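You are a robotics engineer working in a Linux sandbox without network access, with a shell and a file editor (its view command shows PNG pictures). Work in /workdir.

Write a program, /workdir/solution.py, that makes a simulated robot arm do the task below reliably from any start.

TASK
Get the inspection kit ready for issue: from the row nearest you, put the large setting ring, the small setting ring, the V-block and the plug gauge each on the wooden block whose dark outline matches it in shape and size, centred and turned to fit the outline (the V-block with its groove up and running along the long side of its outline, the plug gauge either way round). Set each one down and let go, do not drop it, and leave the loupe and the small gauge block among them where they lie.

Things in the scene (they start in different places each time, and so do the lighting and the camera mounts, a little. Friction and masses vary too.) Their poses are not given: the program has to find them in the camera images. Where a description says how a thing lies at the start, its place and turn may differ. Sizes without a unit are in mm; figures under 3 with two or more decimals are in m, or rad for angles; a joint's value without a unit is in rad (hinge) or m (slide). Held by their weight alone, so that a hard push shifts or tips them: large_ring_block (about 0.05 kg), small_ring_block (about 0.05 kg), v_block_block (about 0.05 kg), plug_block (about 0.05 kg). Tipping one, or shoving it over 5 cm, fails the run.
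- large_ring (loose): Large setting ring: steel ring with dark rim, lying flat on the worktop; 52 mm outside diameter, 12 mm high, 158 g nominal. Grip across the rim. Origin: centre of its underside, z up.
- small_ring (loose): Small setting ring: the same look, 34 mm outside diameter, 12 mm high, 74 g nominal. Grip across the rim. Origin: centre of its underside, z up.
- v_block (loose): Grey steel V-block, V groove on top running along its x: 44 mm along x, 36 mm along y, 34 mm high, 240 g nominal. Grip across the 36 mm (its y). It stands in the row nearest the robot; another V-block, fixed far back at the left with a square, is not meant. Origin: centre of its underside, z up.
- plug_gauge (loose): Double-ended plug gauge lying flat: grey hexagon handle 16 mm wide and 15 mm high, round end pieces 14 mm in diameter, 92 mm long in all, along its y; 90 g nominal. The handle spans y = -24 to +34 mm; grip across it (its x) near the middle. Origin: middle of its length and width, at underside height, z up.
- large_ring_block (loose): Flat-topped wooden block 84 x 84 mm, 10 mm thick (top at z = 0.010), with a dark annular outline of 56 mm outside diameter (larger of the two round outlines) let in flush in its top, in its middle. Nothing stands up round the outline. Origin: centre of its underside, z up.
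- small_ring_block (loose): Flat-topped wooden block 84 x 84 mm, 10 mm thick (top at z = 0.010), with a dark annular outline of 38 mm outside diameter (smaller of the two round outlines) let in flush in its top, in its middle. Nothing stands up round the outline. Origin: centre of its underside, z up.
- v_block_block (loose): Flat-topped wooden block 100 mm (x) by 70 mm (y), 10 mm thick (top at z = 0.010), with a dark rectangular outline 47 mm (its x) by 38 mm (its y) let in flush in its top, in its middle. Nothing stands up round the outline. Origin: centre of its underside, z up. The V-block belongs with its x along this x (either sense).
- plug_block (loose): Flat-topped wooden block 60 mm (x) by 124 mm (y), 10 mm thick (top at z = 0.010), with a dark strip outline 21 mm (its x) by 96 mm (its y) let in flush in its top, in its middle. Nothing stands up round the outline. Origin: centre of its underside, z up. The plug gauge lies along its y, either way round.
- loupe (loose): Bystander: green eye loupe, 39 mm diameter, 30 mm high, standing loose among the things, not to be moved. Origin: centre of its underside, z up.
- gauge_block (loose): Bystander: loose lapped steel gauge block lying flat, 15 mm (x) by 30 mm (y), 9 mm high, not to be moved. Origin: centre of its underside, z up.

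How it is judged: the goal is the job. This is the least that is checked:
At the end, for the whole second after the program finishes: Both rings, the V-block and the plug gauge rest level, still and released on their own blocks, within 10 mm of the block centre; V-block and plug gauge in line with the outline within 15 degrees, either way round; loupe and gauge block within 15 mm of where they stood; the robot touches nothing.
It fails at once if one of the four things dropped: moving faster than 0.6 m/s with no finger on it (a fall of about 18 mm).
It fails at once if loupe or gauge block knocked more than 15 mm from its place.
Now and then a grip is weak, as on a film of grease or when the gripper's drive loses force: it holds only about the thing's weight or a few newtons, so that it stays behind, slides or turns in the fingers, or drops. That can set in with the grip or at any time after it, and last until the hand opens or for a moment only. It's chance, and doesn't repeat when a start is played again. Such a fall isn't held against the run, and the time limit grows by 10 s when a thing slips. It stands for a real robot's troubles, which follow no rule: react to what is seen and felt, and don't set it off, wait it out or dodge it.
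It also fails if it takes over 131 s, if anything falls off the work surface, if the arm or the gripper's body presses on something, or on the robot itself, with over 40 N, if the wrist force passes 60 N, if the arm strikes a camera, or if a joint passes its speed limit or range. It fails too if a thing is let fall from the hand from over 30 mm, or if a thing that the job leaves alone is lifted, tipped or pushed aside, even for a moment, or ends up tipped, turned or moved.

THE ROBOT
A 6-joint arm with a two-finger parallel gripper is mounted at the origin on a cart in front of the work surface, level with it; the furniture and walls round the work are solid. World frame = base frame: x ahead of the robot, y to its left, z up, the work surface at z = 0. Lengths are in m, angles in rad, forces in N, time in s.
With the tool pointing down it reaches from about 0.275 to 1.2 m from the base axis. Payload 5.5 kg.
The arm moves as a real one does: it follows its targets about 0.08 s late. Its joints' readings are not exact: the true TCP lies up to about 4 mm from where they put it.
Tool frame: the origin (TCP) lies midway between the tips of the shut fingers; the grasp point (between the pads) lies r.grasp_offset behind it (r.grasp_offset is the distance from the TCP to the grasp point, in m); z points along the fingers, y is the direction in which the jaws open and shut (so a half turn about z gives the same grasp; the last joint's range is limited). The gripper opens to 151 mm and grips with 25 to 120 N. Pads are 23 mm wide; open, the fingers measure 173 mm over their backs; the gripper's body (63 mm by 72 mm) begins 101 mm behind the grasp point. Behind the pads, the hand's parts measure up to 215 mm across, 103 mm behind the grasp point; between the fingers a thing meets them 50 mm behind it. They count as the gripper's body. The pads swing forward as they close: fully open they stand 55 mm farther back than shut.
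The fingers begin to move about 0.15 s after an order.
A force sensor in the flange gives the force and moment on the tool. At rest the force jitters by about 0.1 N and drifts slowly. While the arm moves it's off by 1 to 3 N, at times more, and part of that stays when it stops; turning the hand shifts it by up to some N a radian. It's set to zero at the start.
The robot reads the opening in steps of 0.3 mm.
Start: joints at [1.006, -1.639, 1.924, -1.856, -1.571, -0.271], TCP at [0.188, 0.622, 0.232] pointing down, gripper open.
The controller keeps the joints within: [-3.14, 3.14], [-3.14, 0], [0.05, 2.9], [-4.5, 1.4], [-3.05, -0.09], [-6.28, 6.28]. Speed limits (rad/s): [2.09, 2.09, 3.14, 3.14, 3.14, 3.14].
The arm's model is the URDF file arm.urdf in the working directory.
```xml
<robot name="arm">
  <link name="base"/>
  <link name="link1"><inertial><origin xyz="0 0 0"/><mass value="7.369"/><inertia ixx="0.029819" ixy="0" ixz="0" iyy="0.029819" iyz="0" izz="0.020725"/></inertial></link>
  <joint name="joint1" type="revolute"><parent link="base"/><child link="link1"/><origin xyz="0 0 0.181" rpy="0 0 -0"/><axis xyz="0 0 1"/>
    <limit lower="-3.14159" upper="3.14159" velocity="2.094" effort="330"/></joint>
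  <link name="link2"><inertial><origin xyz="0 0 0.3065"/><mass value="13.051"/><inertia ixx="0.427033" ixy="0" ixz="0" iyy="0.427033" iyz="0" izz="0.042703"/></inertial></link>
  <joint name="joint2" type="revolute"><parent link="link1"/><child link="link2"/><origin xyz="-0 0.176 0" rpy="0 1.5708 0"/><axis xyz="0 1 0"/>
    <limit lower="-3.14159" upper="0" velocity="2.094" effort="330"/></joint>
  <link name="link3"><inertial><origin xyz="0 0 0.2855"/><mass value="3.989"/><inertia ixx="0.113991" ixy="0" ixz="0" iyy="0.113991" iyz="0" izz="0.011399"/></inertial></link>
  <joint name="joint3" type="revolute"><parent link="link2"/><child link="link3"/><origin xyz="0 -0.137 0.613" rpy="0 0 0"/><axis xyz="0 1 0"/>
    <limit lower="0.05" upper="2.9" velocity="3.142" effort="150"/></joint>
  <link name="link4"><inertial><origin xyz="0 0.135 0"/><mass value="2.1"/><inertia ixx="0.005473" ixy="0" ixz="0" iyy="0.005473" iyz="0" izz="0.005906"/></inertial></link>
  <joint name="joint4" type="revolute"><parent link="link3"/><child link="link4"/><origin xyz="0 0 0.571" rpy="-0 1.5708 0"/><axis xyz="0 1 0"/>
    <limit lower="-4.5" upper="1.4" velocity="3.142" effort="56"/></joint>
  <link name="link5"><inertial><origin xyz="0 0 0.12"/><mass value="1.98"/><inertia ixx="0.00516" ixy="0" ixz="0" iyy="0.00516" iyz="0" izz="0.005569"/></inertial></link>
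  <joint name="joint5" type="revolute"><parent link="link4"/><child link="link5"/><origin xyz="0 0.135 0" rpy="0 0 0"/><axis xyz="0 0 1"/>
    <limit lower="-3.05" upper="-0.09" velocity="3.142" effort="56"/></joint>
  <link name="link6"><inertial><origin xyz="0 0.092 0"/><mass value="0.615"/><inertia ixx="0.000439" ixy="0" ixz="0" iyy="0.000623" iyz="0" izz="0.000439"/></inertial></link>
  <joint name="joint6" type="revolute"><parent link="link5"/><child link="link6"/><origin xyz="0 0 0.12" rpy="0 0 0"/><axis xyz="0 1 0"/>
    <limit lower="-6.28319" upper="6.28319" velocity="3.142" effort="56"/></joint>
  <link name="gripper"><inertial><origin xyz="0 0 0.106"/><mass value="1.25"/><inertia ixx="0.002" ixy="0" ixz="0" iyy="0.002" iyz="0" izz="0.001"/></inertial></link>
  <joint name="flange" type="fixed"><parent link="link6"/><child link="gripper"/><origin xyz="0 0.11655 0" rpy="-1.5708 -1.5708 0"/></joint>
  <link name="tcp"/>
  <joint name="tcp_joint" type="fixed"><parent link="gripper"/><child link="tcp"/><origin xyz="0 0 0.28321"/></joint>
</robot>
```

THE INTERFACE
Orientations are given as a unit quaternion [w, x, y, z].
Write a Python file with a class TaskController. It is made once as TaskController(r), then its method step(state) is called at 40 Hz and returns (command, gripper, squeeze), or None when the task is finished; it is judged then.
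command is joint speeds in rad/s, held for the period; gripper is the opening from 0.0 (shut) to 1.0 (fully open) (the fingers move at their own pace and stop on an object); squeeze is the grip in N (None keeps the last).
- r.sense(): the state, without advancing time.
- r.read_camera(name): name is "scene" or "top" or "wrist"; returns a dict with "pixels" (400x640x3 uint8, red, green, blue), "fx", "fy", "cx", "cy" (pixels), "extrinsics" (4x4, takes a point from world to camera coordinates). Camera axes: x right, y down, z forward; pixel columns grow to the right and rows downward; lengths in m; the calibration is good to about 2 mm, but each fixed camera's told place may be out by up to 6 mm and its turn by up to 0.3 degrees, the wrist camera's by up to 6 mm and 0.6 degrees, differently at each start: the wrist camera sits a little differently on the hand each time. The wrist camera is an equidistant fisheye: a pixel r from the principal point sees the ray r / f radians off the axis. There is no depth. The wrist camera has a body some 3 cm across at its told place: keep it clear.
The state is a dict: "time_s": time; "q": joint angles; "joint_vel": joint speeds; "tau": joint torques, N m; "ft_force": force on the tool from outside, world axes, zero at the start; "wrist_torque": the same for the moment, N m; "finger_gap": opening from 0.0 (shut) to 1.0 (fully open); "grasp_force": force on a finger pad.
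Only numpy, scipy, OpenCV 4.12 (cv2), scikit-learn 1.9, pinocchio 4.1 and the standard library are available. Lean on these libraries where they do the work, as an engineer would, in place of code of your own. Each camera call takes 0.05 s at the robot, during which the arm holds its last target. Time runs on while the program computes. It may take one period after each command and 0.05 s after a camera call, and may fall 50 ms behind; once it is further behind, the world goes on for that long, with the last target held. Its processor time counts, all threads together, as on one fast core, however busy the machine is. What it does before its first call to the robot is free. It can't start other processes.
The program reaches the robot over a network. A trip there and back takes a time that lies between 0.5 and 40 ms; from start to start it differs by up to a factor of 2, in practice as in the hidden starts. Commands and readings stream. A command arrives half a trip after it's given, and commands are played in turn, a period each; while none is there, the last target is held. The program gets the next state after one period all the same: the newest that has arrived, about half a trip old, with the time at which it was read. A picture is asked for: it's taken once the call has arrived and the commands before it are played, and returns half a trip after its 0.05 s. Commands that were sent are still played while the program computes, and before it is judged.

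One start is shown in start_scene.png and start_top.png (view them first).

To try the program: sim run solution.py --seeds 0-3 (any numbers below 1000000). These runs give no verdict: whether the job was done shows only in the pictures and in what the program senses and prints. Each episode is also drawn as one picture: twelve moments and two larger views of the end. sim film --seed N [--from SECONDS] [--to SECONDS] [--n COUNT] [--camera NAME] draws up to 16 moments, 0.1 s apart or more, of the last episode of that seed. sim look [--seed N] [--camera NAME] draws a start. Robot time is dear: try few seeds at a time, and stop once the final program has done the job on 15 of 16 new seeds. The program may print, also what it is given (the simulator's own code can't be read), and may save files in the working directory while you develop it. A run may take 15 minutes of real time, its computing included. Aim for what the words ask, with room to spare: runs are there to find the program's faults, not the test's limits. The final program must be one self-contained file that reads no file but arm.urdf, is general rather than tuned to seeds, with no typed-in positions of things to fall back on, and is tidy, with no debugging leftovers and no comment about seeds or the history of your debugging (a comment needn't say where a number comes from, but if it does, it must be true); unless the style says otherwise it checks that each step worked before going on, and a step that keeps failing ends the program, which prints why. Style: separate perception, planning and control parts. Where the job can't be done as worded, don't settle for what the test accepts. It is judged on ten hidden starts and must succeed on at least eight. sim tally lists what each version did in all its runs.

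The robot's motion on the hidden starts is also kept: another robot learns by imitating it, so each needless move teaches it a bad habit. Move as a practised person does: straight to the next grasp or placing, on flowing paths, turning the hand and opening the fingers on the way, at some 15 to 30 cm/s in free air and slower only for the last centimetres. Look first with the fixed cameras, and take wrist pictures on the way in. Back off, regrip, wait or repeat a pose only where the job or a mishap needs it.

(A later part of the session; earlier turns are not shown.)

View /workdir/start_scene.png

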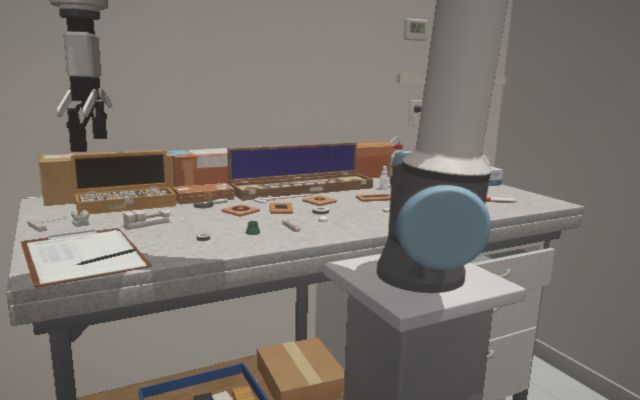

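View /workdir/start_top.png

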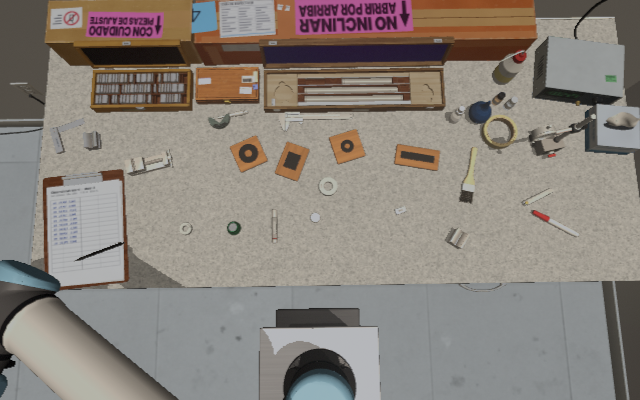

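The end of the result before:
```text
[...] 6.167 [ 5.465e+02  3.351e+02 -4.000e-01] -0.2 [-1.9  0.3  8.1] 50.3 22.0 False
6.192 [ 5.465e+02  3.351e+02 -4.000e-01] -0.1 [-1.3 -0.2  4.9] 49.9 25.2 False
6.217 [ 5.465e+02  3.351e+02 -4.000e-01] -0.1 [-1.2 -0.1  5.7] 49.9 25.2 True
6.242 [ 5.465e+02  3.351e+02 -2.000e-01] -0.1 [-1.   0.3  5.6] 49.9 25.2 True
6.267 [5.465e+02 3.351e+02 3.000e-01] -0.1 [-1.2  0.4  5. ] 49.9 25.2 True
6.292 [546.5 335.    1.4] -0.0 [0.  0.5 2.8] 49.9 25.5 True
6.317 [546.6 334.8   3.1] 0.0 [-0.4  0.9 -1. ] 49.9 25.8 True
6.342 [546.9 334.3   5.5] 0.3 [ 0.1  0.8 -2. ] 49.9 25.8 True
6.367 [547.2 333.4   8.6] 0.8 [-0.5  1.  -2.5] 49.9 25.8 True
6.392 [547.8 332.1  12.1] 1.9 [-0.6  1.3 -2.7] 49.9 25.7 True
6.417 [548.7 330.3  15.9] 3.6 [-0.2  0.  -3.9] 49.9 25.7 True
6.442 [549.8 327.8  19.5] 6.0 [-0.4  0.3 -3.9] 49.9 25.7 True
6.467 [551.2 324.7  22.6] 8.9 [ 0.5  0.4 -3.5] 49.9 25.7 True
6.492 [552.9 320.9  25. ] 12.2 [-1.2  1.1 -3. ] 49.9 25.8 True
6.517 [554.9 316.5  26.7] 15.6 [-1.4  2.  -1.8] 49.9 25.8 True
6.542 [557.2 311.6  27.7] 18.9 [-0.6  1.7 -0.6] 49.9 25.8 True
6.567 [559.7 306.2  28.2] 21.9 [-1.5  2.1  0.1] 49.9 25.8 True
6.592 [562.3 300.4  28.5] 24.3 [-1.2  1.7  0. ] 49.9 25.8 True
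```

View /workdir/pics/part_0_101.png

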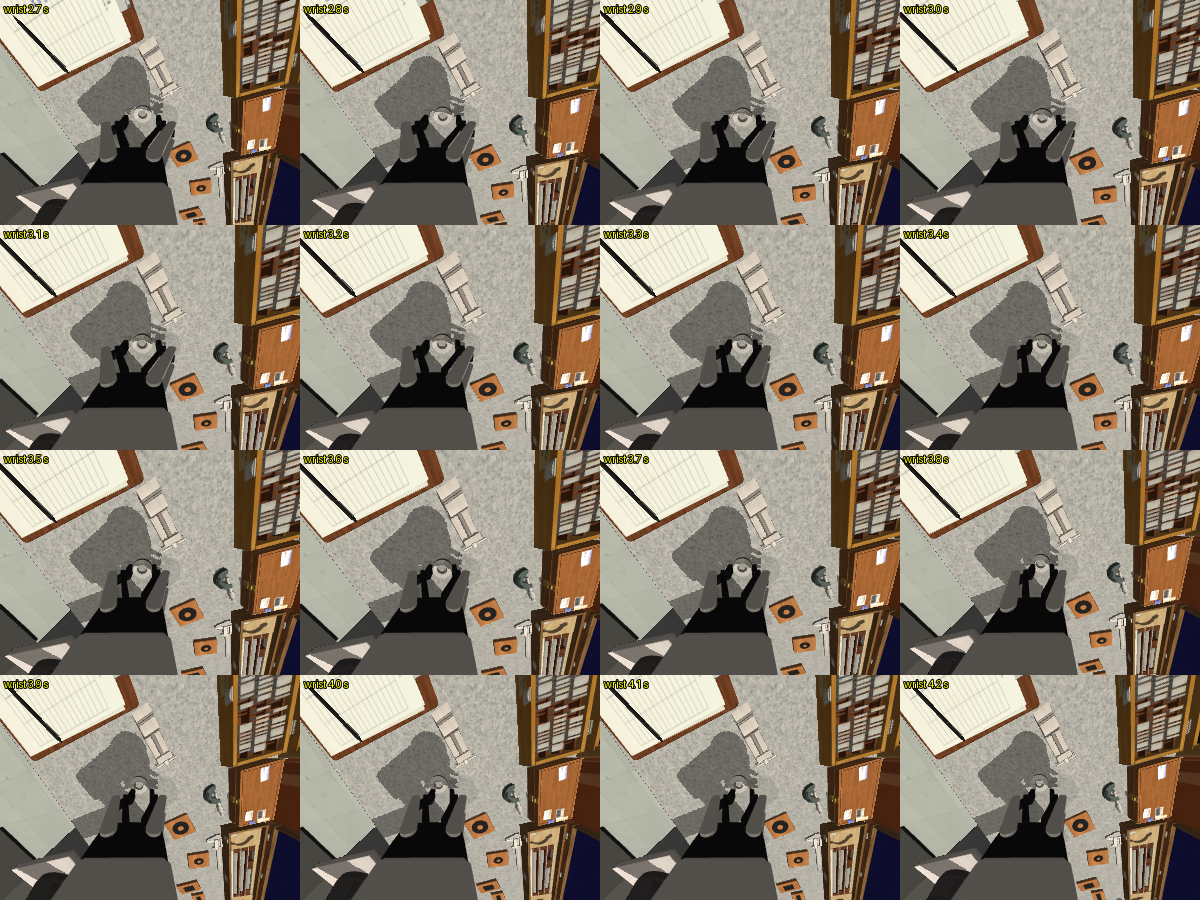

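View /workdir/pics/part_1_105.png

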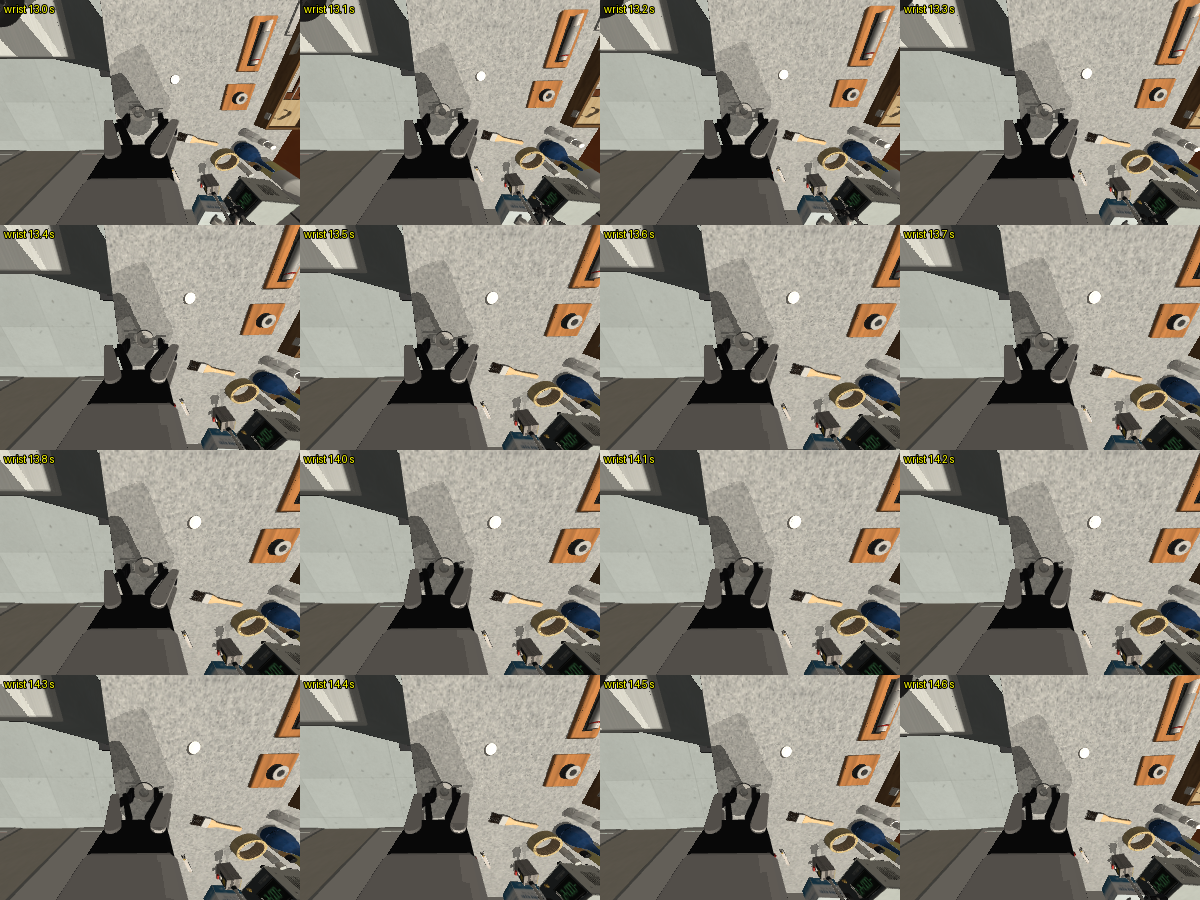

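```bash
cd /workdir && md5sum solution.py && sim run solution.py --seeds 108-115 2>&1 | tail -150
```

```text
3d2ec3bf3f4f7f997f08b74ca09a5b04  solution.py
seed 108: ran (23.8 s, 0.54 s of it while the program computed)
  peaks (forces smoothed over 0.04 s; joint_speed as a share of its limit): {'wrist_N': 9.61, 'joint_speed': 0.48}
  printed:
    6.5 s, small ring: in place, seen 0.3 mm and 0.0 degrees off.
    10.9 s, large ring: in place, seen 0.7 mm and 0.0 degrees off.
    17.0 s, plug gauge: in place, seen 0.7 mm and 0.6 degrees off.
    21.6 s, V-block: in place, seen 0.7 mm and 0.7 degrees off.
    The kit is ready.
seed 109: ran (22.04 s, 0.51 s of it while the program computed)
  peaks (forces smoothed over 0.04 s; joint_speed as a share of its limit): {'wrist_N': 8.2, 'joint_speed': 0.61}
  printed:
    5.8 s, plug gauge: in place, seen 0.4 mm and 0.1 degrees off.
    9.9 s, V-block: in place, seen 0.6 mm and 0.5 degrees off.
    15.2 s, small ring: in place, seen 0.5 mm and 0.0 degrees off.
    19.8 s, large ring: in place, seen 0.2 mm and 0.0 degrees off.
    The kit is ready.
seed 110: ran (23.22 s, 0.33 s of it while the program computed)
  peaks (forces smoothed over 0.04 s; joint_speed as a share of its limit): {'wrist_N': 8.07, 'joint_speed': 0.34}
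  printed:
    6.9 s, plug gauge: in place, seen 2.5 mm and 0.0 degrees off.
    12.1 s, large ring: in place, seen 0.2 mm and 0.0 degrees off.
    16.2 s, small ring: in place, seen 0.3 mm and 0.0 degrees off.
    21.1 s, V-block: in place, seen 0.5 mm and 0.4 degrees off.
    The kit is ready.
seed 111: ran (25.78 s, 0.52 s of it while the program computed)
  peaks (forces smoothed over 0.04 s; joint_speed as a share of its limit): {'wrist_N': 8.61, 'joint_speed': 0.54}
  printed:
    4.2 s, large ring: it slipped out of the fingers.
    9.2 s, large ring: in place, seen 0.5 mm and 0.0 degrees off.
    13.9 s, plug gauge: in place, seen 1.2 mm and 1.2 degrees off.
    18.5 s, V-block: in place, seen 0.3 mm and 0.0 degrees off.
    23.6 s, small ring: in place, seen 0.5 mm and 0.0 degrees off.
    The kit is ready.
seed 112: ran (24.67 s, 0.24 s of it while the program computed)
  peaks (forces smoothed over 0.04 s; joint_speed as a share of its limit): {'wrist_N': 11.39, 'joint_speed': 0.32}
  printed:
    6.8 s, V-block: in place, seen 0.5 mm and 1.5 degrees off.
    12.4 s, small ring: in place, seen 0.8 mm and 0.0 degrees off.
    16.1 s, large ring: it may have shifted in the fingers.
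    17.5 s, large ring: in place, seen 3.0 mm and 0.0 degrees off.
    22.5 s, plug gauge: in place, seen 0.4 mm and 0.6 degrees off.
    The kit is ready.
seed 113: ran (23.69 s, 0.3 s of it while the program computed)
  peaks (forces smoothed over 0.04 s; joint_speed as a share of its limit): {'wrist_N': 8.72, 'joint_speed': 0.32}
  printed:
    6.0 s, plug gauge: in place, seen 0.6 mm and 0.7 degrees off.
    11.2 s, small ring: in place, seen 0.5 mm and 0.0 degrees off.
    16.4 s, large ring: in place, seen 0.2 mm and 0.0 degrees off.
    21.5 s, V-block: in place, seen 0.5 mm and 0.5 degrees off.
    The kit is ready.
seed 114: ran (23.76 s, 0.49 s of it while the program computed)
  peaks (forces smoothed over 0.04 s; joint_speed as a share of its limit): {'wrist_N': 8.02, 'joint_speed': 0.46}
  printed:
    6.5 s, large ring: in place, seen 0.6 mm and 0.0 degrees off.
    10.0 s, small ring: it may have shifted in the fingers.
    11.0 s, small ring: in place, seen 0.4 mm and 0.0 degrees off.
    15.6 s, V-block: in place, seen 0.6 mm and 0.5 degrees off.
    19.9 s, plug gauge: it may have shifted in the fingers.
    21.5 s, plug gauge: in place, seen 0.5 mm and 0.9 degrees off.
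    The kit is ready.
seed 115: ran (22.67 s, 0.23 s of it while the program computed)
  peaks (forces smoothed over 0.04 s; joint_speed as a share of its limit): {'wrist_N': 8.74, 'joint_speed': 0.54}
  printed:
    6.6 s, plug gauge: in place, seen 0.4 mm and 0.7 degrees off.
    11.0 s, large ring: in place, seen 0.5 mm and 0.0 degrees off.
    16.1 s, V-block: in place, seen 0.6 mm and 0.9 degrees off.
    20.4 s, small ring: in place, seen 0.5 mm and 0.0 degrees off.
    The kit is ready.
seed 108 drawn, picture: /workdir/pics/film_72_108.png
seed 109 drawn, picture: /workdir/pics/film_72_109.png
seed 110 drawn, picture: /workdir/pics/film_72_110.png
seed 111 drawn, picture: /workdir/pics/film_72_111.png
seed 112 drawn, picture: /workdir/pics/film_72_112.png
seed 113 drawn, picture: /workdir/pics/film_72_113.png
seed 114 drawn, picture: /workdir/pics/film_72_114.png
seed 115 drawn, picture: /workdir/pics/film_72_115.png
8 run
```

```bash
cd /workdir && python3 -c "
import cv2,numpy as np
for n,ss in (('a',range(108,112)),('b',range(112,116))):
    ims=[cv2.imread(f'pics/film_72_{s}.png')[675:] for s in ss]
    cv2.imwrite(f'end_{n}.png',np.vstack(ims)); print(np.vstack(ims).shape)
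"; sim tally
```

View /workdir/end_a.png

View /workdir/end_b.png

```text
(1800, 1200, 3)
(1800, 1200, 3)
versions 1-2: 2 runs
version 3, dev/probe0.py: 20 runs, on seeds 2-21; peak wrist force 0 N, highest fall 0 mm, largest shift of a thing to be left alone 0 mm
version 4, dev/probe0.py: 16 runs, on seeds 2-17; peak wrist force 0 N, highest fall 0 mm, largest shift of a thing to be left alone 0 mm
version 5, dev/dbg.py: 1 runs, on seeds 1; peak wrist force 4 N, highest fall 0 mm, largest shift of a thing to be left alone 0 mm
version 6, dev/dbg.py: 1 runs, on seeds 1; peak wrist force 11 N, highest fall 0 mm, largest shift of a thing to be left alone 0 mm
version 7, dev/dbg.py: 1 runs, on seeds 1; peak wrist force 13 N, highest fall 0 mm, largest shift of a thing to be left alone 0 mm
version 8, dev/dbg.py: 6 runs, on seeds 2-7; peak wrist force 36 N, highest fall 0 mm, largest shift of a thing to be left alone 0 mm
version 9, dev/drop.py: 2 runs, on seeds 7-8; peak wrist force 8 N, highest fall 26 mm, largest shift of a thing to be left alone 0 mm
version 10, dev/drop.py: 2 runs, on seeds 8-9; peak wrist force 58 N, highest fall 37 mm, largest shift of a thing to be left alone 0 mm
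version 11, dev/drop.py: 3 runs, on seeds 8-10; peak wrist force 9 N, highest fall 24 mm, largest shift of a thing to be left alone 0 mm
version 12, dev/drop.py: 1 runs, on seeds 10; peak wrist force 9 N, highest fall 17 mm, largest shift of a thing to be left alone 0 mm
version 13, solution.py as it stands: 16 runs, on seeds 100-115; peak wrist force 11 N, highest fall 1 mm, largest shift of a thing to be left alone 0 mm
version 14, dev/dbg.py: 1 runs, on seeds 101; peak wrist force 7 N, highest fall 7 mm, largest shift of a thing to be left alone 0 mm
```

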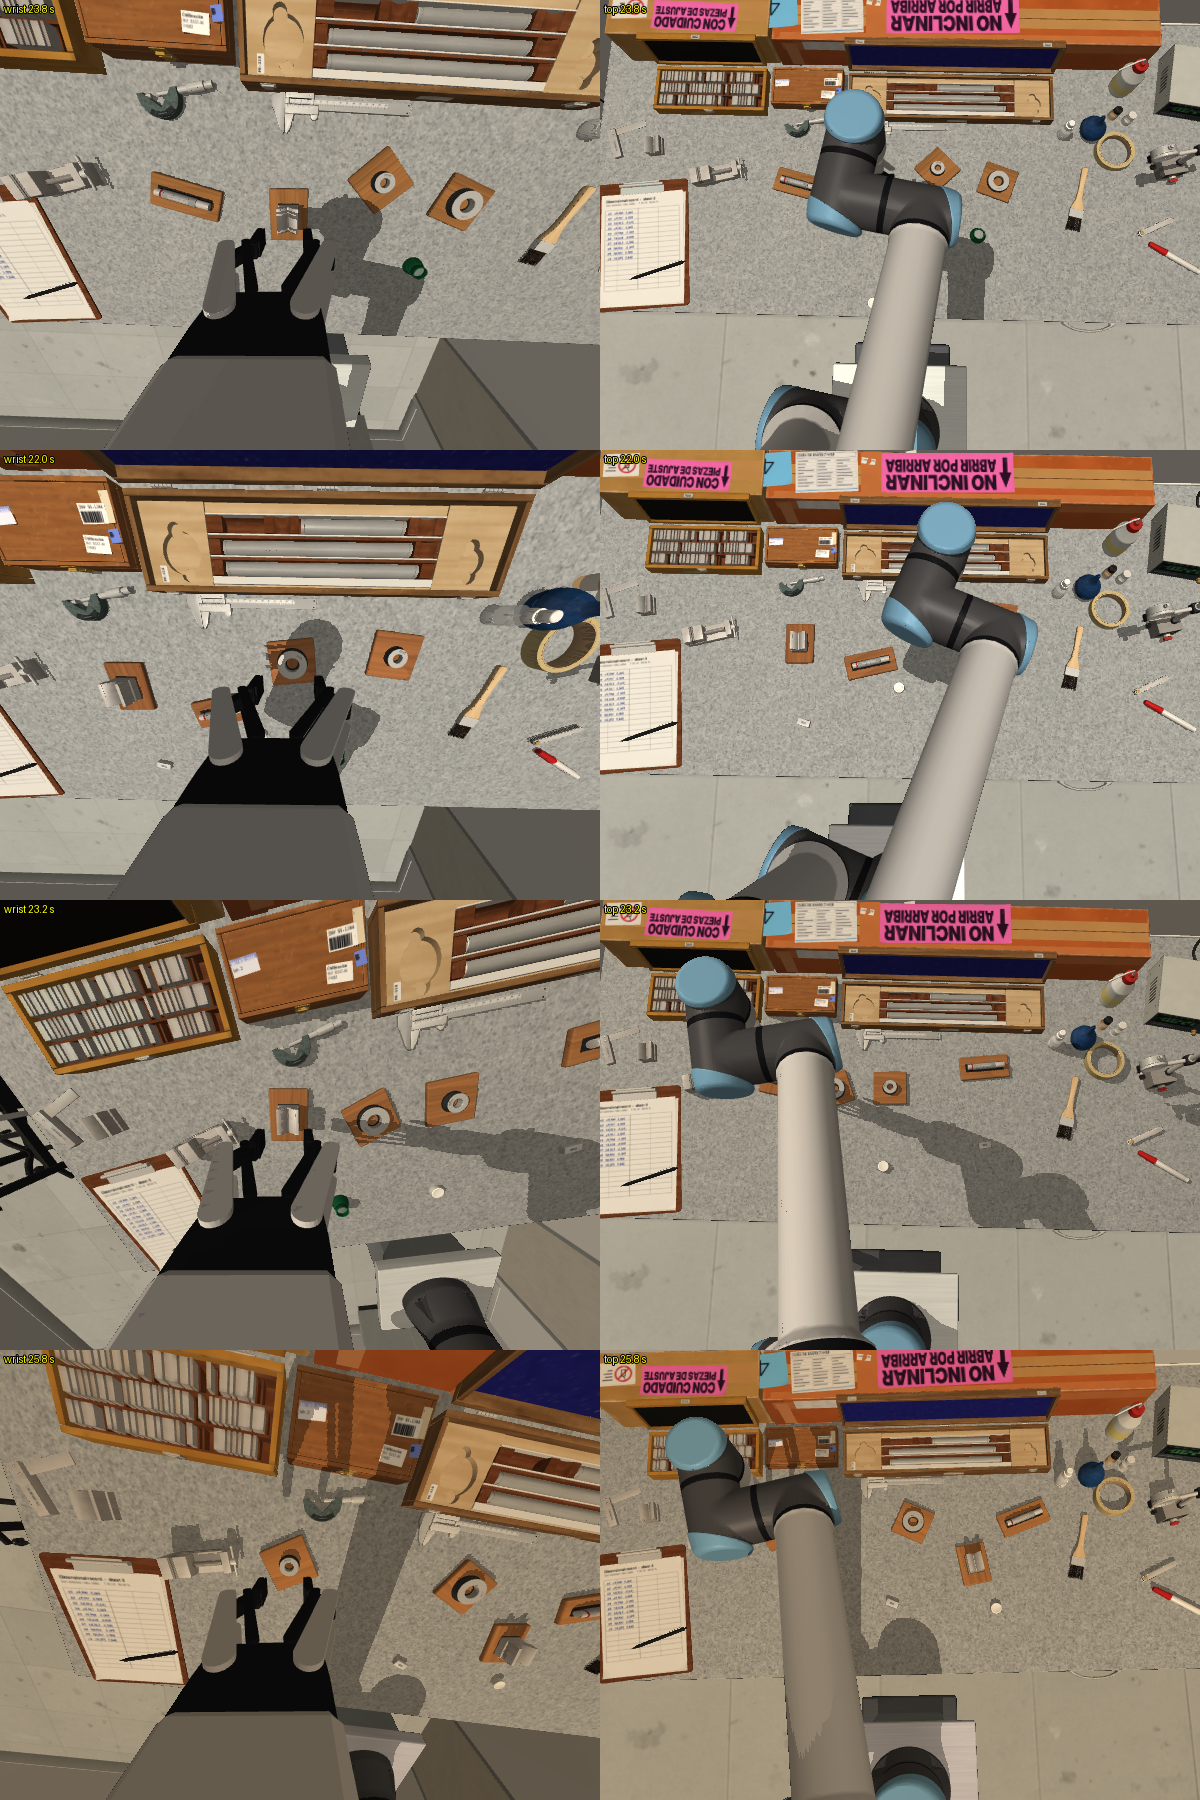

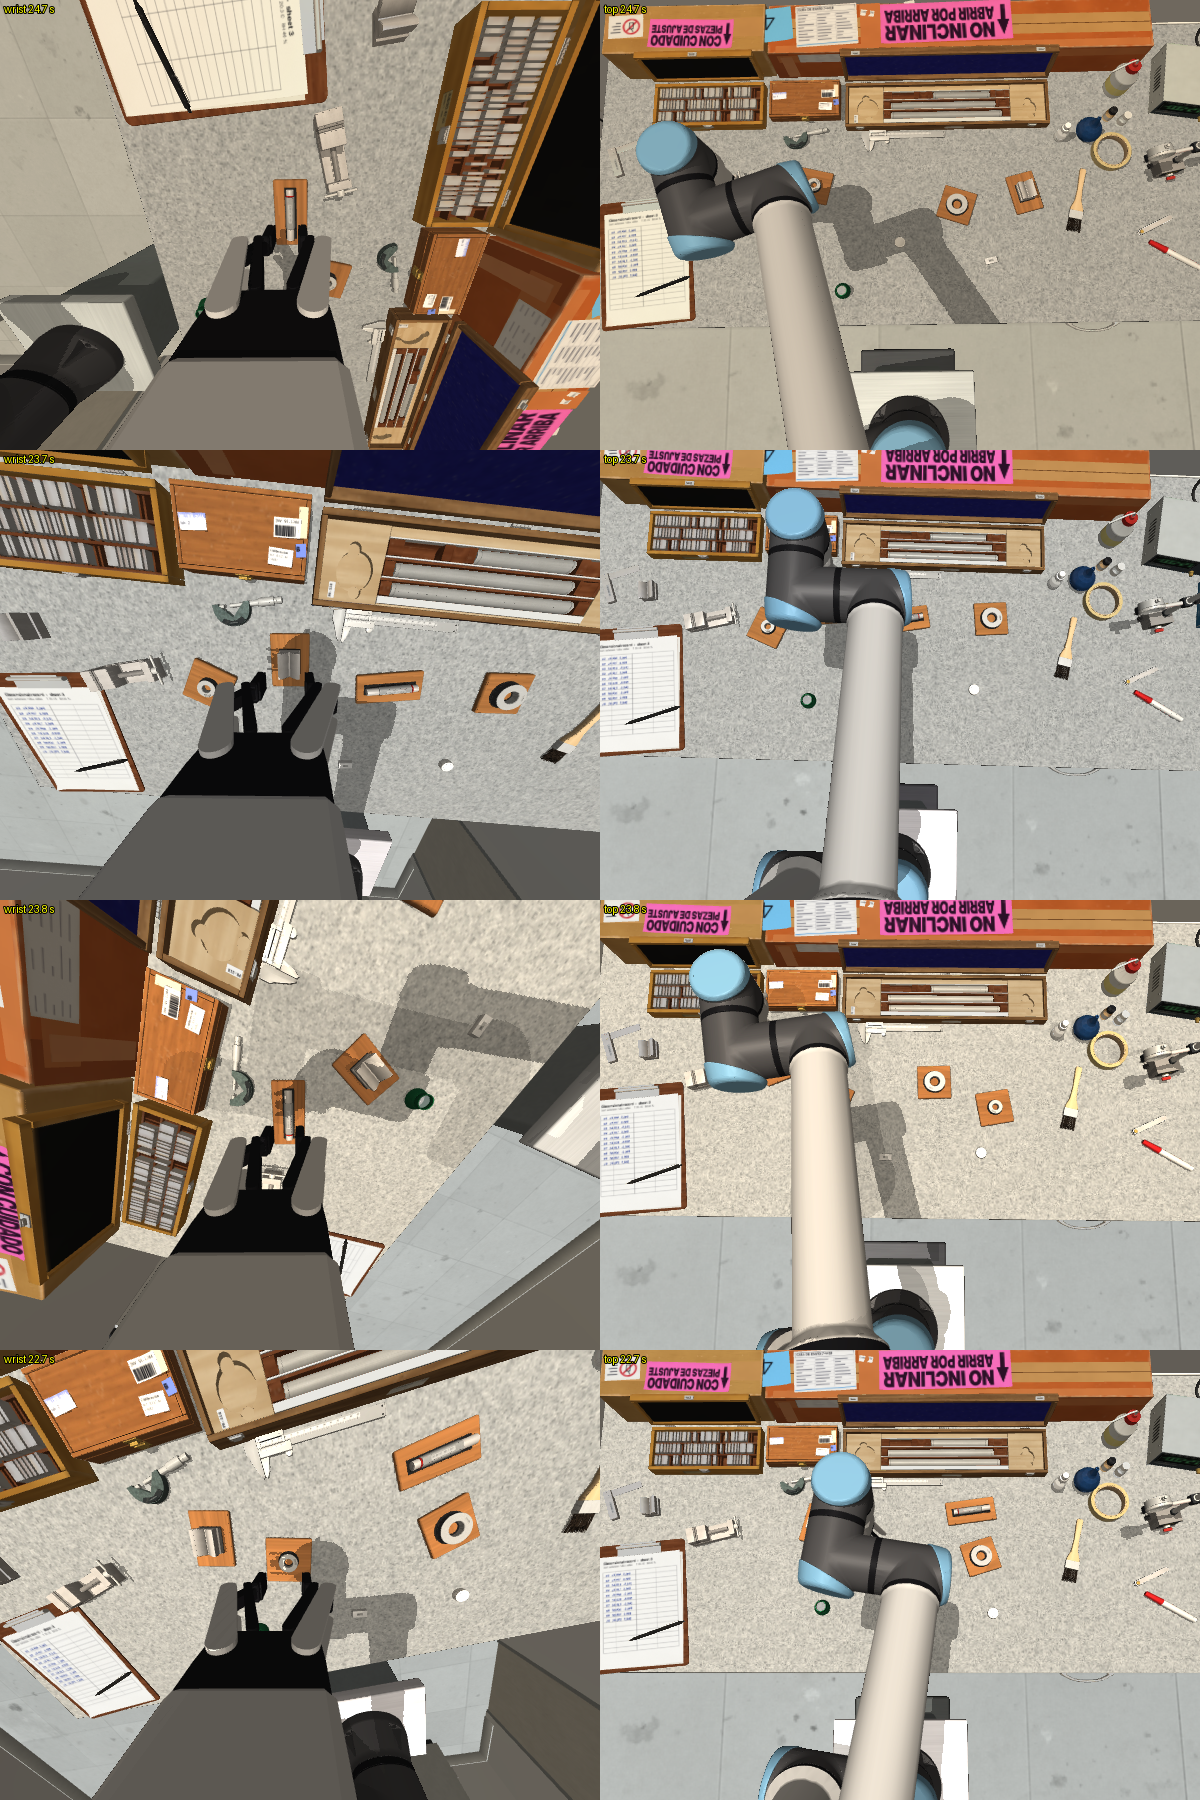

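```bash
cd /workdir && cat dev/p5_ctrl.py; cat dev/hook.py; ls -t data | head -3
```

```text
# ======================================================================================
# Control
# ======================================================================================

SQUEEZE = 25.0
CLOSING_SPEED = 0.05
JOINT_SPEED_LIMIT = 0.85 * np.array([2.09, 2.09, 3.14, 3.14, 3.14, 3.14])
TOUCH_FORCE, BUMP_FORCE, NO_GRIP = 4.0, 14.0, 0.1
SEATED = (4 * MM, np.radians(5))        # how far off its outline an item may be left
ABOVE_ALL = BLOCK_TOP + V_BLOCK.height  # from here up the fingers may change their opening
MAX_TRIES = 5


class Mishap(Exception):
    """A step did not work; the item has to be found and taken again."""


class Bump(Mishap):
    """The hand met something where there should have been room."""


class Motion:
    """The hand's ordered pose and the steps still to come, turned into joint speeds."""

    def __init__(self, arm, q):
        self.arm, self.q = arm, np.array(q)
        self.pose = hand_pose(arm.forward(self.q))
        self.steps, self.last_step, self.period = np.zeros((0, 4)), np.zeros(4), 0

    @property
    def goal(self):
        return self.pose + self.steps.sum(axis=0)

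    def add(self, steps, first=0):
        self.steps = overlay((0, self.steps), (max(first, 0), steps))

    def brake(self):
        self.steps = np.outer(np.hanning(15)[8:], self.last_step)

    def keep_above(self, z):
        """Let the rest of the path go no lower than z."""
        heights = np.maximum(self.pose[2] + np.cumsum(self.steps[:, 2]), min(z, self.pose[2]))
        self.steps[:, 2] = np.diff(heights, prepend=self.pose[2])
        self.steps = self.steps[:np.flatnonzero(self.steps.any(axis=1)).max(initial=-1) + 1]

    def yield_to(self, q):
        """Drop the rest of the path and go back to where the joints read q."""
        back = hand_pose(self.arm.forward(q)) - self.pose
        self.steps = np.r_[back[:3], wrap(back[3])][None]

    def recoil(self, q, rise):
        """Brake, and go up at once from the height at which the joints read q."""
        jump = self.arm.forward(q)[2, 3] - self.pose[2]
        self.brake()
        self.steps[:, 2] = 0
        self.steps[0, 2] = max(jump, 0)
        self.add(stroke((0, 0, rise, 0), 0.1, 0.05))

    def command(self):
        self.last_step, self.steps = self.steps[:1].sum(axis=0), self.steps[1:]
        self.pose = self.pose + self.last_step
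        speeds = (self.arm.inverse(hand_frame(self.pose), self.q) - self.q) / PERIOD
        speeds /= max(1.0, np.abs(speeds / JOINT_SPEED_LIMIT).max())
        self.q = self.q + speeds * PERIOD
        self.period += 1
        return speeds


class TaskController:
    """The job is a generator that is resumed once a period; reflexes interrupt it with a Mishap."""

    def __init__(self, r):
        self.robot, self.arm = r, Arm()
        self.scene = Scene(self.arm)
        self.estimate = self.scene.estimate
        self.state = r.sense()
        self.motion = Motion(self.arm, self.state["q"])
        self.home = self.motion.pose
        self.opening = MAX_GAP
        self.history = deque([self.state], maxlen=14)
        self.carrying = False  # True from the grip until the fingers are opened
        self.held_gap = None   # the opening at the grip, while slips are watched for
        self.feeling = False   # True while contact is expected
        self.last_bump = 0     # period
        self.to_do = list(ITEMS)
        self.job = self.do_job()

    def step(self, state):
        self.state = state
        self.history.append(state)
        try:
            mishap = self.reflex()
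            if mishap:
                self.job.throw(mishap)
            else:
                next(self.job)
            return self.motion.command(), self.opening / MAX_GAP, SQUEEZE
        except StopIteration:
            return None
        except (Failure, Mishap) as reason:
            print(f"Stopped: {reason}.")
            return None

    # ---- senses

    @property
    def gap(self):
        return self.state["finger_gap"] * MAX_GAP

    def fingers_still(self):
        return np.ptp([s["finger_gap"] for s in list(self.history)[-3:]]) * MAX_GAP < 0.4 * MM

    def push(self):
        """The latest change of the outside force; the sensor's slow errors drop out."""
        return self.state["ft_force"] - np.median([s["ft_force"] for s in self.history], axis=0)

    def grip_stirred(self):
        """Whether the held item is felt to have moved in the fingers."""
        forces = [s["grasp_force"] for s in list(self.history)[-6:]]
        return self.gap < self.held_gap - 0.8 * MM or np.ptp(forces) > 2.5 or forces[-1] < 0.5 * SQUEEZE

    def reflex(self):
        """React at once to a lost load or an unexpected force. Returns the Mishap, if any."""
        if self.held_gap is not None:
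            empty = max(s["grasp_force"] for s in list(self.history)[-2:]) < NO_GRIP
            if empty or self.gap < self.held_gap - 4 * MM:
                self.held_gap = None
                self.motion.recoil(self.state["q"], 12 * MM)  # the fingers close over where it falls
                return Mishap("it slipped out of the fingers")
        limit = BUMP_FORCE * (2 if self.feeling else 1)
        if self.motion.period > self.last_bump + 16 and np.linalg.norm(self.push()) > limit:
            self.last_bump, self.feeling = self.motion.period, True
            self.motion.yield_to(self.history[-3]["q"])
            self.motion.add(stroke((0, 0, 3 * MM, 0), 0.05, 0.05))
            return Bump("the hand bumped into something")
        return None

    def look(self):
        fingers_free = not self.carrying and self.fingers_still() and abs(self.gap - self.opening) < MM
        return self.scene.picture(self.robot.read_camera("wrist"), self.state["q"], self.gap, fingers_free)

    # ---- moves

    def until(self, condition, seconds):
        """Returns whether the condition came true in time."""
        for _ in range(round(seconds / PERIOD)):
            if condition():
                return True
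            yield
        return condition()

    def until_period(self, period):
        while self.motion.period < period:
            yield

    def finish(self, but=0):
        while len(self.motion.steps) > but:
            yield

    def settle(self):
        yield from self.finish()
        yield from self.until(lambda: np.abs(self.state["q"] - self.motion.q).max() < 0.002, 0.5)

    def transfer(self, goal, arrival_z=0.0, load=None):
        """Set off for a pose of the hand. Returns the period in which it will be over it."""
        radius = np.hypot(max(self.gap, self.opening) / 2 + PAD_THICKNESS, PAD_HALF_WIDTH)
        held, below = None, 0.0
        if load:
            held, below, radius = load.item, load.below + HOVER, max(radius, load.item.radius)
        steps, over = plan_transfer(self.motion.goal, self.scene.told_hand(goal, self.motion.q),
                                    self.scene.obstacles(without=held), radius, below, arrival_z)
        first = max(0, len(self.motion.steps) - 2)
        self.motion.add(steps, first)
        return self.motion.period + first + over

    def open_on_the_way(self, opening):
        yield from self.until(lambda: self.motion.pose[2] > ABOVE_ALL, 1.0)
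        self.opening, self.feeling = opening, False

    def steer(self, goal):
        """Bend the path to a slightly different goal. Returns False if it differs too much for that."""
        change = self.scene.told_hand(goal, self.motion.q) - self.motion.goal
        small = np.linalg.norm(change[:2]) < 0.9 * JAW_MARGIN and abs(change[2]) < 3 * MM and abs(change[3]) < 0.15
        if small:
            self.motion.add(stroke(change, 0, 0.3))
        return small

    def touch_down(self, depth):
        """Creep down from the end of the path until the held item meets its support.

        In a weak grip the item gives way instead of pushing back, so the depth is limited.
        """
        self.feeling = True
        speed = TOUCH_SPEED * (1 if depth < 10 * MM else 2)
        self.motion.add(vertical(-depth, speed, 0.1), len(self.motion.steps) - 6)
        while len(self.motion.steps):
            creeping = np.abs(self.motion.last_step[:3]).max() < 3 * TOUCH_SPEED * PERIOD
            if self.push()[2] > (TOUCH_FORCE if creeping else 2 * TOUCH_FORCE):
                self.motion.yield_to(self.state["q"])
                break
            yield

    def let_go(self):
        gap, self.held_gap, self.carrying = self.gap, None, False
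        self.opening = gap + 1.6 * JAW_MARGIN
        if not (yield from self.until(lambda: self.gap > gap + JAW_MARGIN, 2.0)):
            raise Failure("the fingers do not open")

    # ---- the job

    def do_job(self):
        self.scene.survey(self.robot.read_camera("top"), self.robot.read_camera("wrist"), self.state["q"])
        tries, bumps, lost = Counter(), Counter(), None
        while self.to_do:
            item = lost or next_item(self.estimate, self.motion.goal[:2], self.to_do)
            tries[item] += 1
            if tries[item] > MAX_TRIES:
                raise Failure(f"the {item.name} is not in place after {MAX_TRIES} tries")
            try:
                if lost:
                    yield from self.recover(item)
                if item in self.to_do:
                    yield from self.pick(item, higher=min(bumps[item], 2) * 2 * MM)
                    yield from self.place(item)
                lost = None
            except Mishap as mishap:
                self.report(item, mishap)
                bumps[item] += isinstance(mishap, Bump)
                lost = item
        yield from self.withdraw()
        print("The kit is ready.")

    def report(self, item, news):
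        print(f"{self.state['time_s']:.1f} s, {item.name}: {news}.")

    def withdraw(self):
        self.motion.add(vertical(max(0.0, 0.10 - self.motion.goal[2]), LIFT_SPEED, 0.4))
        yield from self.finish()

    def pick(self, item, higher):
        """Go to the item, correcting the aim by wrist pictures on the way in, and grip it."""
        grasp, base = plan_grasp(self.scene, item, self.motion.goal[3], higher), self.estimate.base[item]
        from_afar = self.motion.pose[2] > 0.2
        over = self.transfer(grasp.goal(self.estimate), base + max(item.height + 25 * MM, 50 * MM))
        yield from self.open_on_the_way(grasp.opening)
        if from_afar:  # an early picture takes out most of the cameras' errors
            yield from self.until_period(over - 24)
            yield from self.scene.track_blocks(self.look())
            goal = self.scene.told_hand(grasp.goal(self.estimate), self.motion.q)
            self.motion.add(stroke(goal - self.motion.goal, 0, 0.45))
        yield from self.until_period(over - 7)
        picture = self.look()
        if not self.scene.track(picture, item):
            self.motion.brake()
            raise Mishap("it is not where it was expected")
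        if not self.steer(grasp.goal(self.estimate)):
            self.motion.brake()
            self.transfer(grasp.goal(self.estimate), base + item.height + CLEARANCE)
        yield from self.scene.track_blocks(picture)
        self.steer(grasp.goal(self.estimate))
        shift = plan_drag(self.scene, grasp)
        yield from self.finish(but=5)
        if shift is not None:
            yield from self.drag(item, shift)
            raise Mishap("it was hemmed in, and has been slid clear")
        yield from self.grip(item)

    def close_on(self, item):
        """Close gently. Returns whether a firm grip is felt."""
        while self.opening > item.grip_width - 10 * MM:
            self.opening -= CLOSING_SPEED * PERIOD * (1 if abs(self.opening - item.grip_width) < 5 * MM else 3)
            yield
        self.feeling = True  # the pads swing forward and press the item onto the worktop
        return (yield from self.until(lambda: self.state["grasp_force"] > 0.6 * SQUEEZE and self.fingers_still(), 0.7))

    def drag(self, item, shift):
        yield from self.close_on(item)
        self.motion.add(stroke(np.r_[shift, 0, 0], np.linalg.norm(shift) / LANDING_SPEED, 0.3))
        self.estimate.restart(item, self.estimate.pose(item) + np.r_[shift, 0])
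        yield from self.settle()
        yield from self.let_go()

    def grip(self, item):
        """Close on the item; a grip that is felt to be weak is taken once more."""
        for last_go in (False, True):
            is_firm = yield from self.close_on(item)
            if not -5 * MM < self.gap - item.grip_width < 3 * MM:
                raise Mishap(f"the fingers closed to {self.gap / MM:.0f} mm")
            if is_firm or last_go:
                break
            self.report(item, "the grip is weak")
            yield from self.let_go()
        self.held_gap, self.carrying = self.gap, True

    def place(self, item):
        block = BLOCK_OF[item]
        rest = [other for other in self.to_do if other is not item]
        following = next_item(self.estimate, self.estimate.pose(block)[:2], rest)
        load = Load(self.scene, item, self.state["q"], plan_release_yaw(self.scene, item, self.motion.goal, following))
        shifted = yield from self.carry(load)
        yield from self.set_down(load, shifted)

        picture = self.look()
        seen = self.scene.track(picture, item)
        self.scene.track(picture, block)
        if seen and not self.scene.right_way_up(picture, item):
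            yield from self.withdraw()
            raise Failure(f"the {item.name} has tipped over, and this program cannot right it")
        if not (seen and self.check_off(item)):
            raise Mishap("it is not seen to sit on its outline")

    def carry(self, load):
        """Take the load towards its block, looking at both on the way in. Returns whether it shifted."""
        look_at = self.transfer(load.goal(), load=load) - 11
        yield from self.until_period(min(self.motion.period + 12, look_at))
        self.feeling = False
        shifted = load.base not in (0.0, BLOCK_TOP)  # it was leaning, so it may hang askew
        while self.motion.period < look_at:
            shifted |= self.grip_stirred()
            yield
        picture = self.look()
        hand = hand_pose(picture.tool)
        forward = self.scene.see_held(picture, load.item, load.pose(hand), hand[2] - load.below)
        if forward is None or forward > 2 * MM:  # to the slanted camera, sliding down looks like moving forward
            shifted = True
        else:
            load.offset = forward
        yield from self.scene.track_blocks(picture, BLOCK_OF[load.item])
        if not self.steer(load.goal()):
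            self.motion.brake()
            self.transfer(load.goal(), load=load)
        return shifted

    def set_down(self, load, shifted):
        """Land the load and let go. One that has shifted may hang low, and is felt down from higher up."""
        item, lowest = load.item, self.motion.goal[2] - 2 * HOVER
        while len(self.motion.steps) > 10 and not shifted:
            shifted = self.grip_stirred()
            yield
        if shifted:
            self.report(item, "it may have shifted in the fingers")
            self.motion.keep_above(self.motion.goal[2] + item.height - item.tip_height)
            yield from self.finish(but=10)
        yield from self.touch_down(self.motion.goal[2] - lowest)
        self.estimate.restart(item, load.pose(self.scene.true_hand(self.state["q"])), BLOCK_TOP, 3 * MM)
        yield from self.let_go()

    def check_off(self, item):
        """Keep the list of work in step with where the item was last seen. Returns whether it is done."""
        distance, angle = self.scene.misfit(item)
        seated = distance < SEATED[0] and angle < SEATED[1]
        if seated and item in self.to_do:
            self.to_do.remove(item)
            self.report(item, f"in place, seen {distance / MM:.1f} mm and {np.degrees(angle):.1f} degrees off")
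        elif not seated and item not in self.to_do:
            self.to_do.append(item)
        return seated

    def recover(self, item):
        """Free the hand and find the item again, from ever farther off."""
        if self.carrying:
            place, self.held_gap = self.scene.true_hand(self.state["q"])[:2], None
            yield from self.until_period(self.motion.period + 10)
            if self.state["grasp_force"] > NO_GRIP:  # never open in mid-air on something
                yield from self.touch_down(self.motion.goal[2] + tip_setback(self.gap))
                place = self.motion.goal[:2]
            self.estimate.restart(item, np.r_[place, self.estimate.pose(item)[2]], BLOCK_TOP)
        if self.state["grasp_force"] > NO_GRIP:
            yield from self.let_go()
        self.carrying, place = False, self.estimate.pose(item)[:2]
        neighbours = [shape for shape in self.scene.unsettle(place) if shape is not item]
        yaw = self.motion.goal[3]
        turned = yaw + (np.pi / 2 if yaw < YAW_RANGE.mean() else -np.pi / 2)
        for height, back, view_yaw in ((0.09, 0.025, yaw), (0.16, 0.08, yaw), (0.16, 0.08, turned)):
            stand = place - back * heading(view_yaw + np.pi / 2)
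            stand *= max(1.0, (INNER_REACH + 0.03) / np.linalg.norm(stand))
            self.transfer(np.r_[stand, height, view_yaw])
            yield from self.open_on_the_way(item.grip_width + 2 * JAW_MARGIN)
            yield from self.finish(but=2)
            picture = self.look()
            if self.scene.search(picture, item, place, 1.4 * height):
                break
        else:
            self.transfer(self.home)
            yield from self.settle()
            picture = Picture(self.robot.read_camera("top"), fisheye=False)
            if not self.scene.search(picture, item, place, 0.25):
                raise Failure(f"the {item.name} is lost, or has tipped over")
        for shape in neighbours:
            if self.scene.track(picture, shape) and shape in ITEMS:
                self.check_off(shape)
        if self.scene.right_way_up(picture, item):
            self.check_off(item)

import pickle, time
_TC = TaskController; _match = match; _M=[]
def match(picture, shape, pose, z, reach, swing, covered=()):
    s=_match(picture,shape,pose,z,reach,swing,covered)
    if picture.fisheye: _M.append((id(picture.rgb),shape.name,s.score,s.in_view,s.convincing,s.pose-pose,reach,picture.project(transform(frame_of(s.pose,z),s.points))))
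    return s
class TaskController(_TC):
    def __init__(s,r):
        super().__init__(r); s.log=[]; s.pics=[]
    def look(s):
        p=super().look(); s.pics.append((id(p.rgb),s.state['time_s'],p.rgb,p.blocked,p.frame.copy(),p.focal,p.centre)); return p
    def step(s,st):
        t=time.process_time()
        try: o=super().step(st)
        except Exception:
            import traceback; traceback.print_exc(); o=None
        if DROP and o is not None:
            d=s.__dict__.setdefault('drop',dict(n=0,left=0,seen=set(),rng=np.random.default_rng()))
            if s.held_gap is not None:
                key=round(s.held_gap*500)
                if d['n']==0: d['at']=int(d['rng'].integers(2,max(8,len(s.motion.steps)-25))); d['key']=len(s.to_do)
                d['n']+=1
                if d['n']==d['at'] and d['key'] not in d['seen']: d['seen'].add(d['key']); d['left']=4; print('  forced drop',round(st['time_s'],1),np.round(s.motion.pose,3))
            else: d['n']=0
            if d['left']: d['left']-=1; o=(o[0],(s.held_gap or s.gap)/MAX_GAP+.03,o[2])
        s.log.append(dict(st,pose=s.motion.pose.copy(),cpu=time.process_time()-t,opening=s.opening,hand=hand_pose(s.arm.forward(st['q'])),held=s.held_gap))
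        if o is None:
            k=int(s.scene.overview.rgb.sum()); print('log',k)
            pickle.dump((s.log,s.pics,_M,s.scene.overview.rgb,s.scene.overview.project(s.scene.obstacles())),open(f'data/run_{k}.pkl','wb'))
        return o
    def do_job(s):
        yield from super().do_job()
        if TOUCH:
            s.opening=0.02; p=s.motion.goal.copy(); o=s.scene.obstacles()
            c=[np.array([x,y]) for x in (.36,.4,.45,.5) for y in np.arange(-.3,.3,.03)]
            c=min((a for a in c if np.linalg.norm(o[:,:2]-a,axis=1).min()>.05),key=lambda a:np.linalg.norm(a-p[:2]))
            s.transfer(np.r_[c,.004,p[3]],0.03); yield from s.finish(but=10); yield from s.touch_down(.009)
            print('ZERR(est tip z at touch) mm',round((s.scene.true_hand(s.state['q'])[2]+tip_setback(s.gap))*1e3,2),'told',round((s.arm.forward(s.state['q'])[2,3]+tip_setback(s.gap))*1e3,2))
            yield from s.withdraw()
TOUCH=False
DROP=False
run_104634254.pkl
run_107569077.pkl
run_102736315.pkl
```

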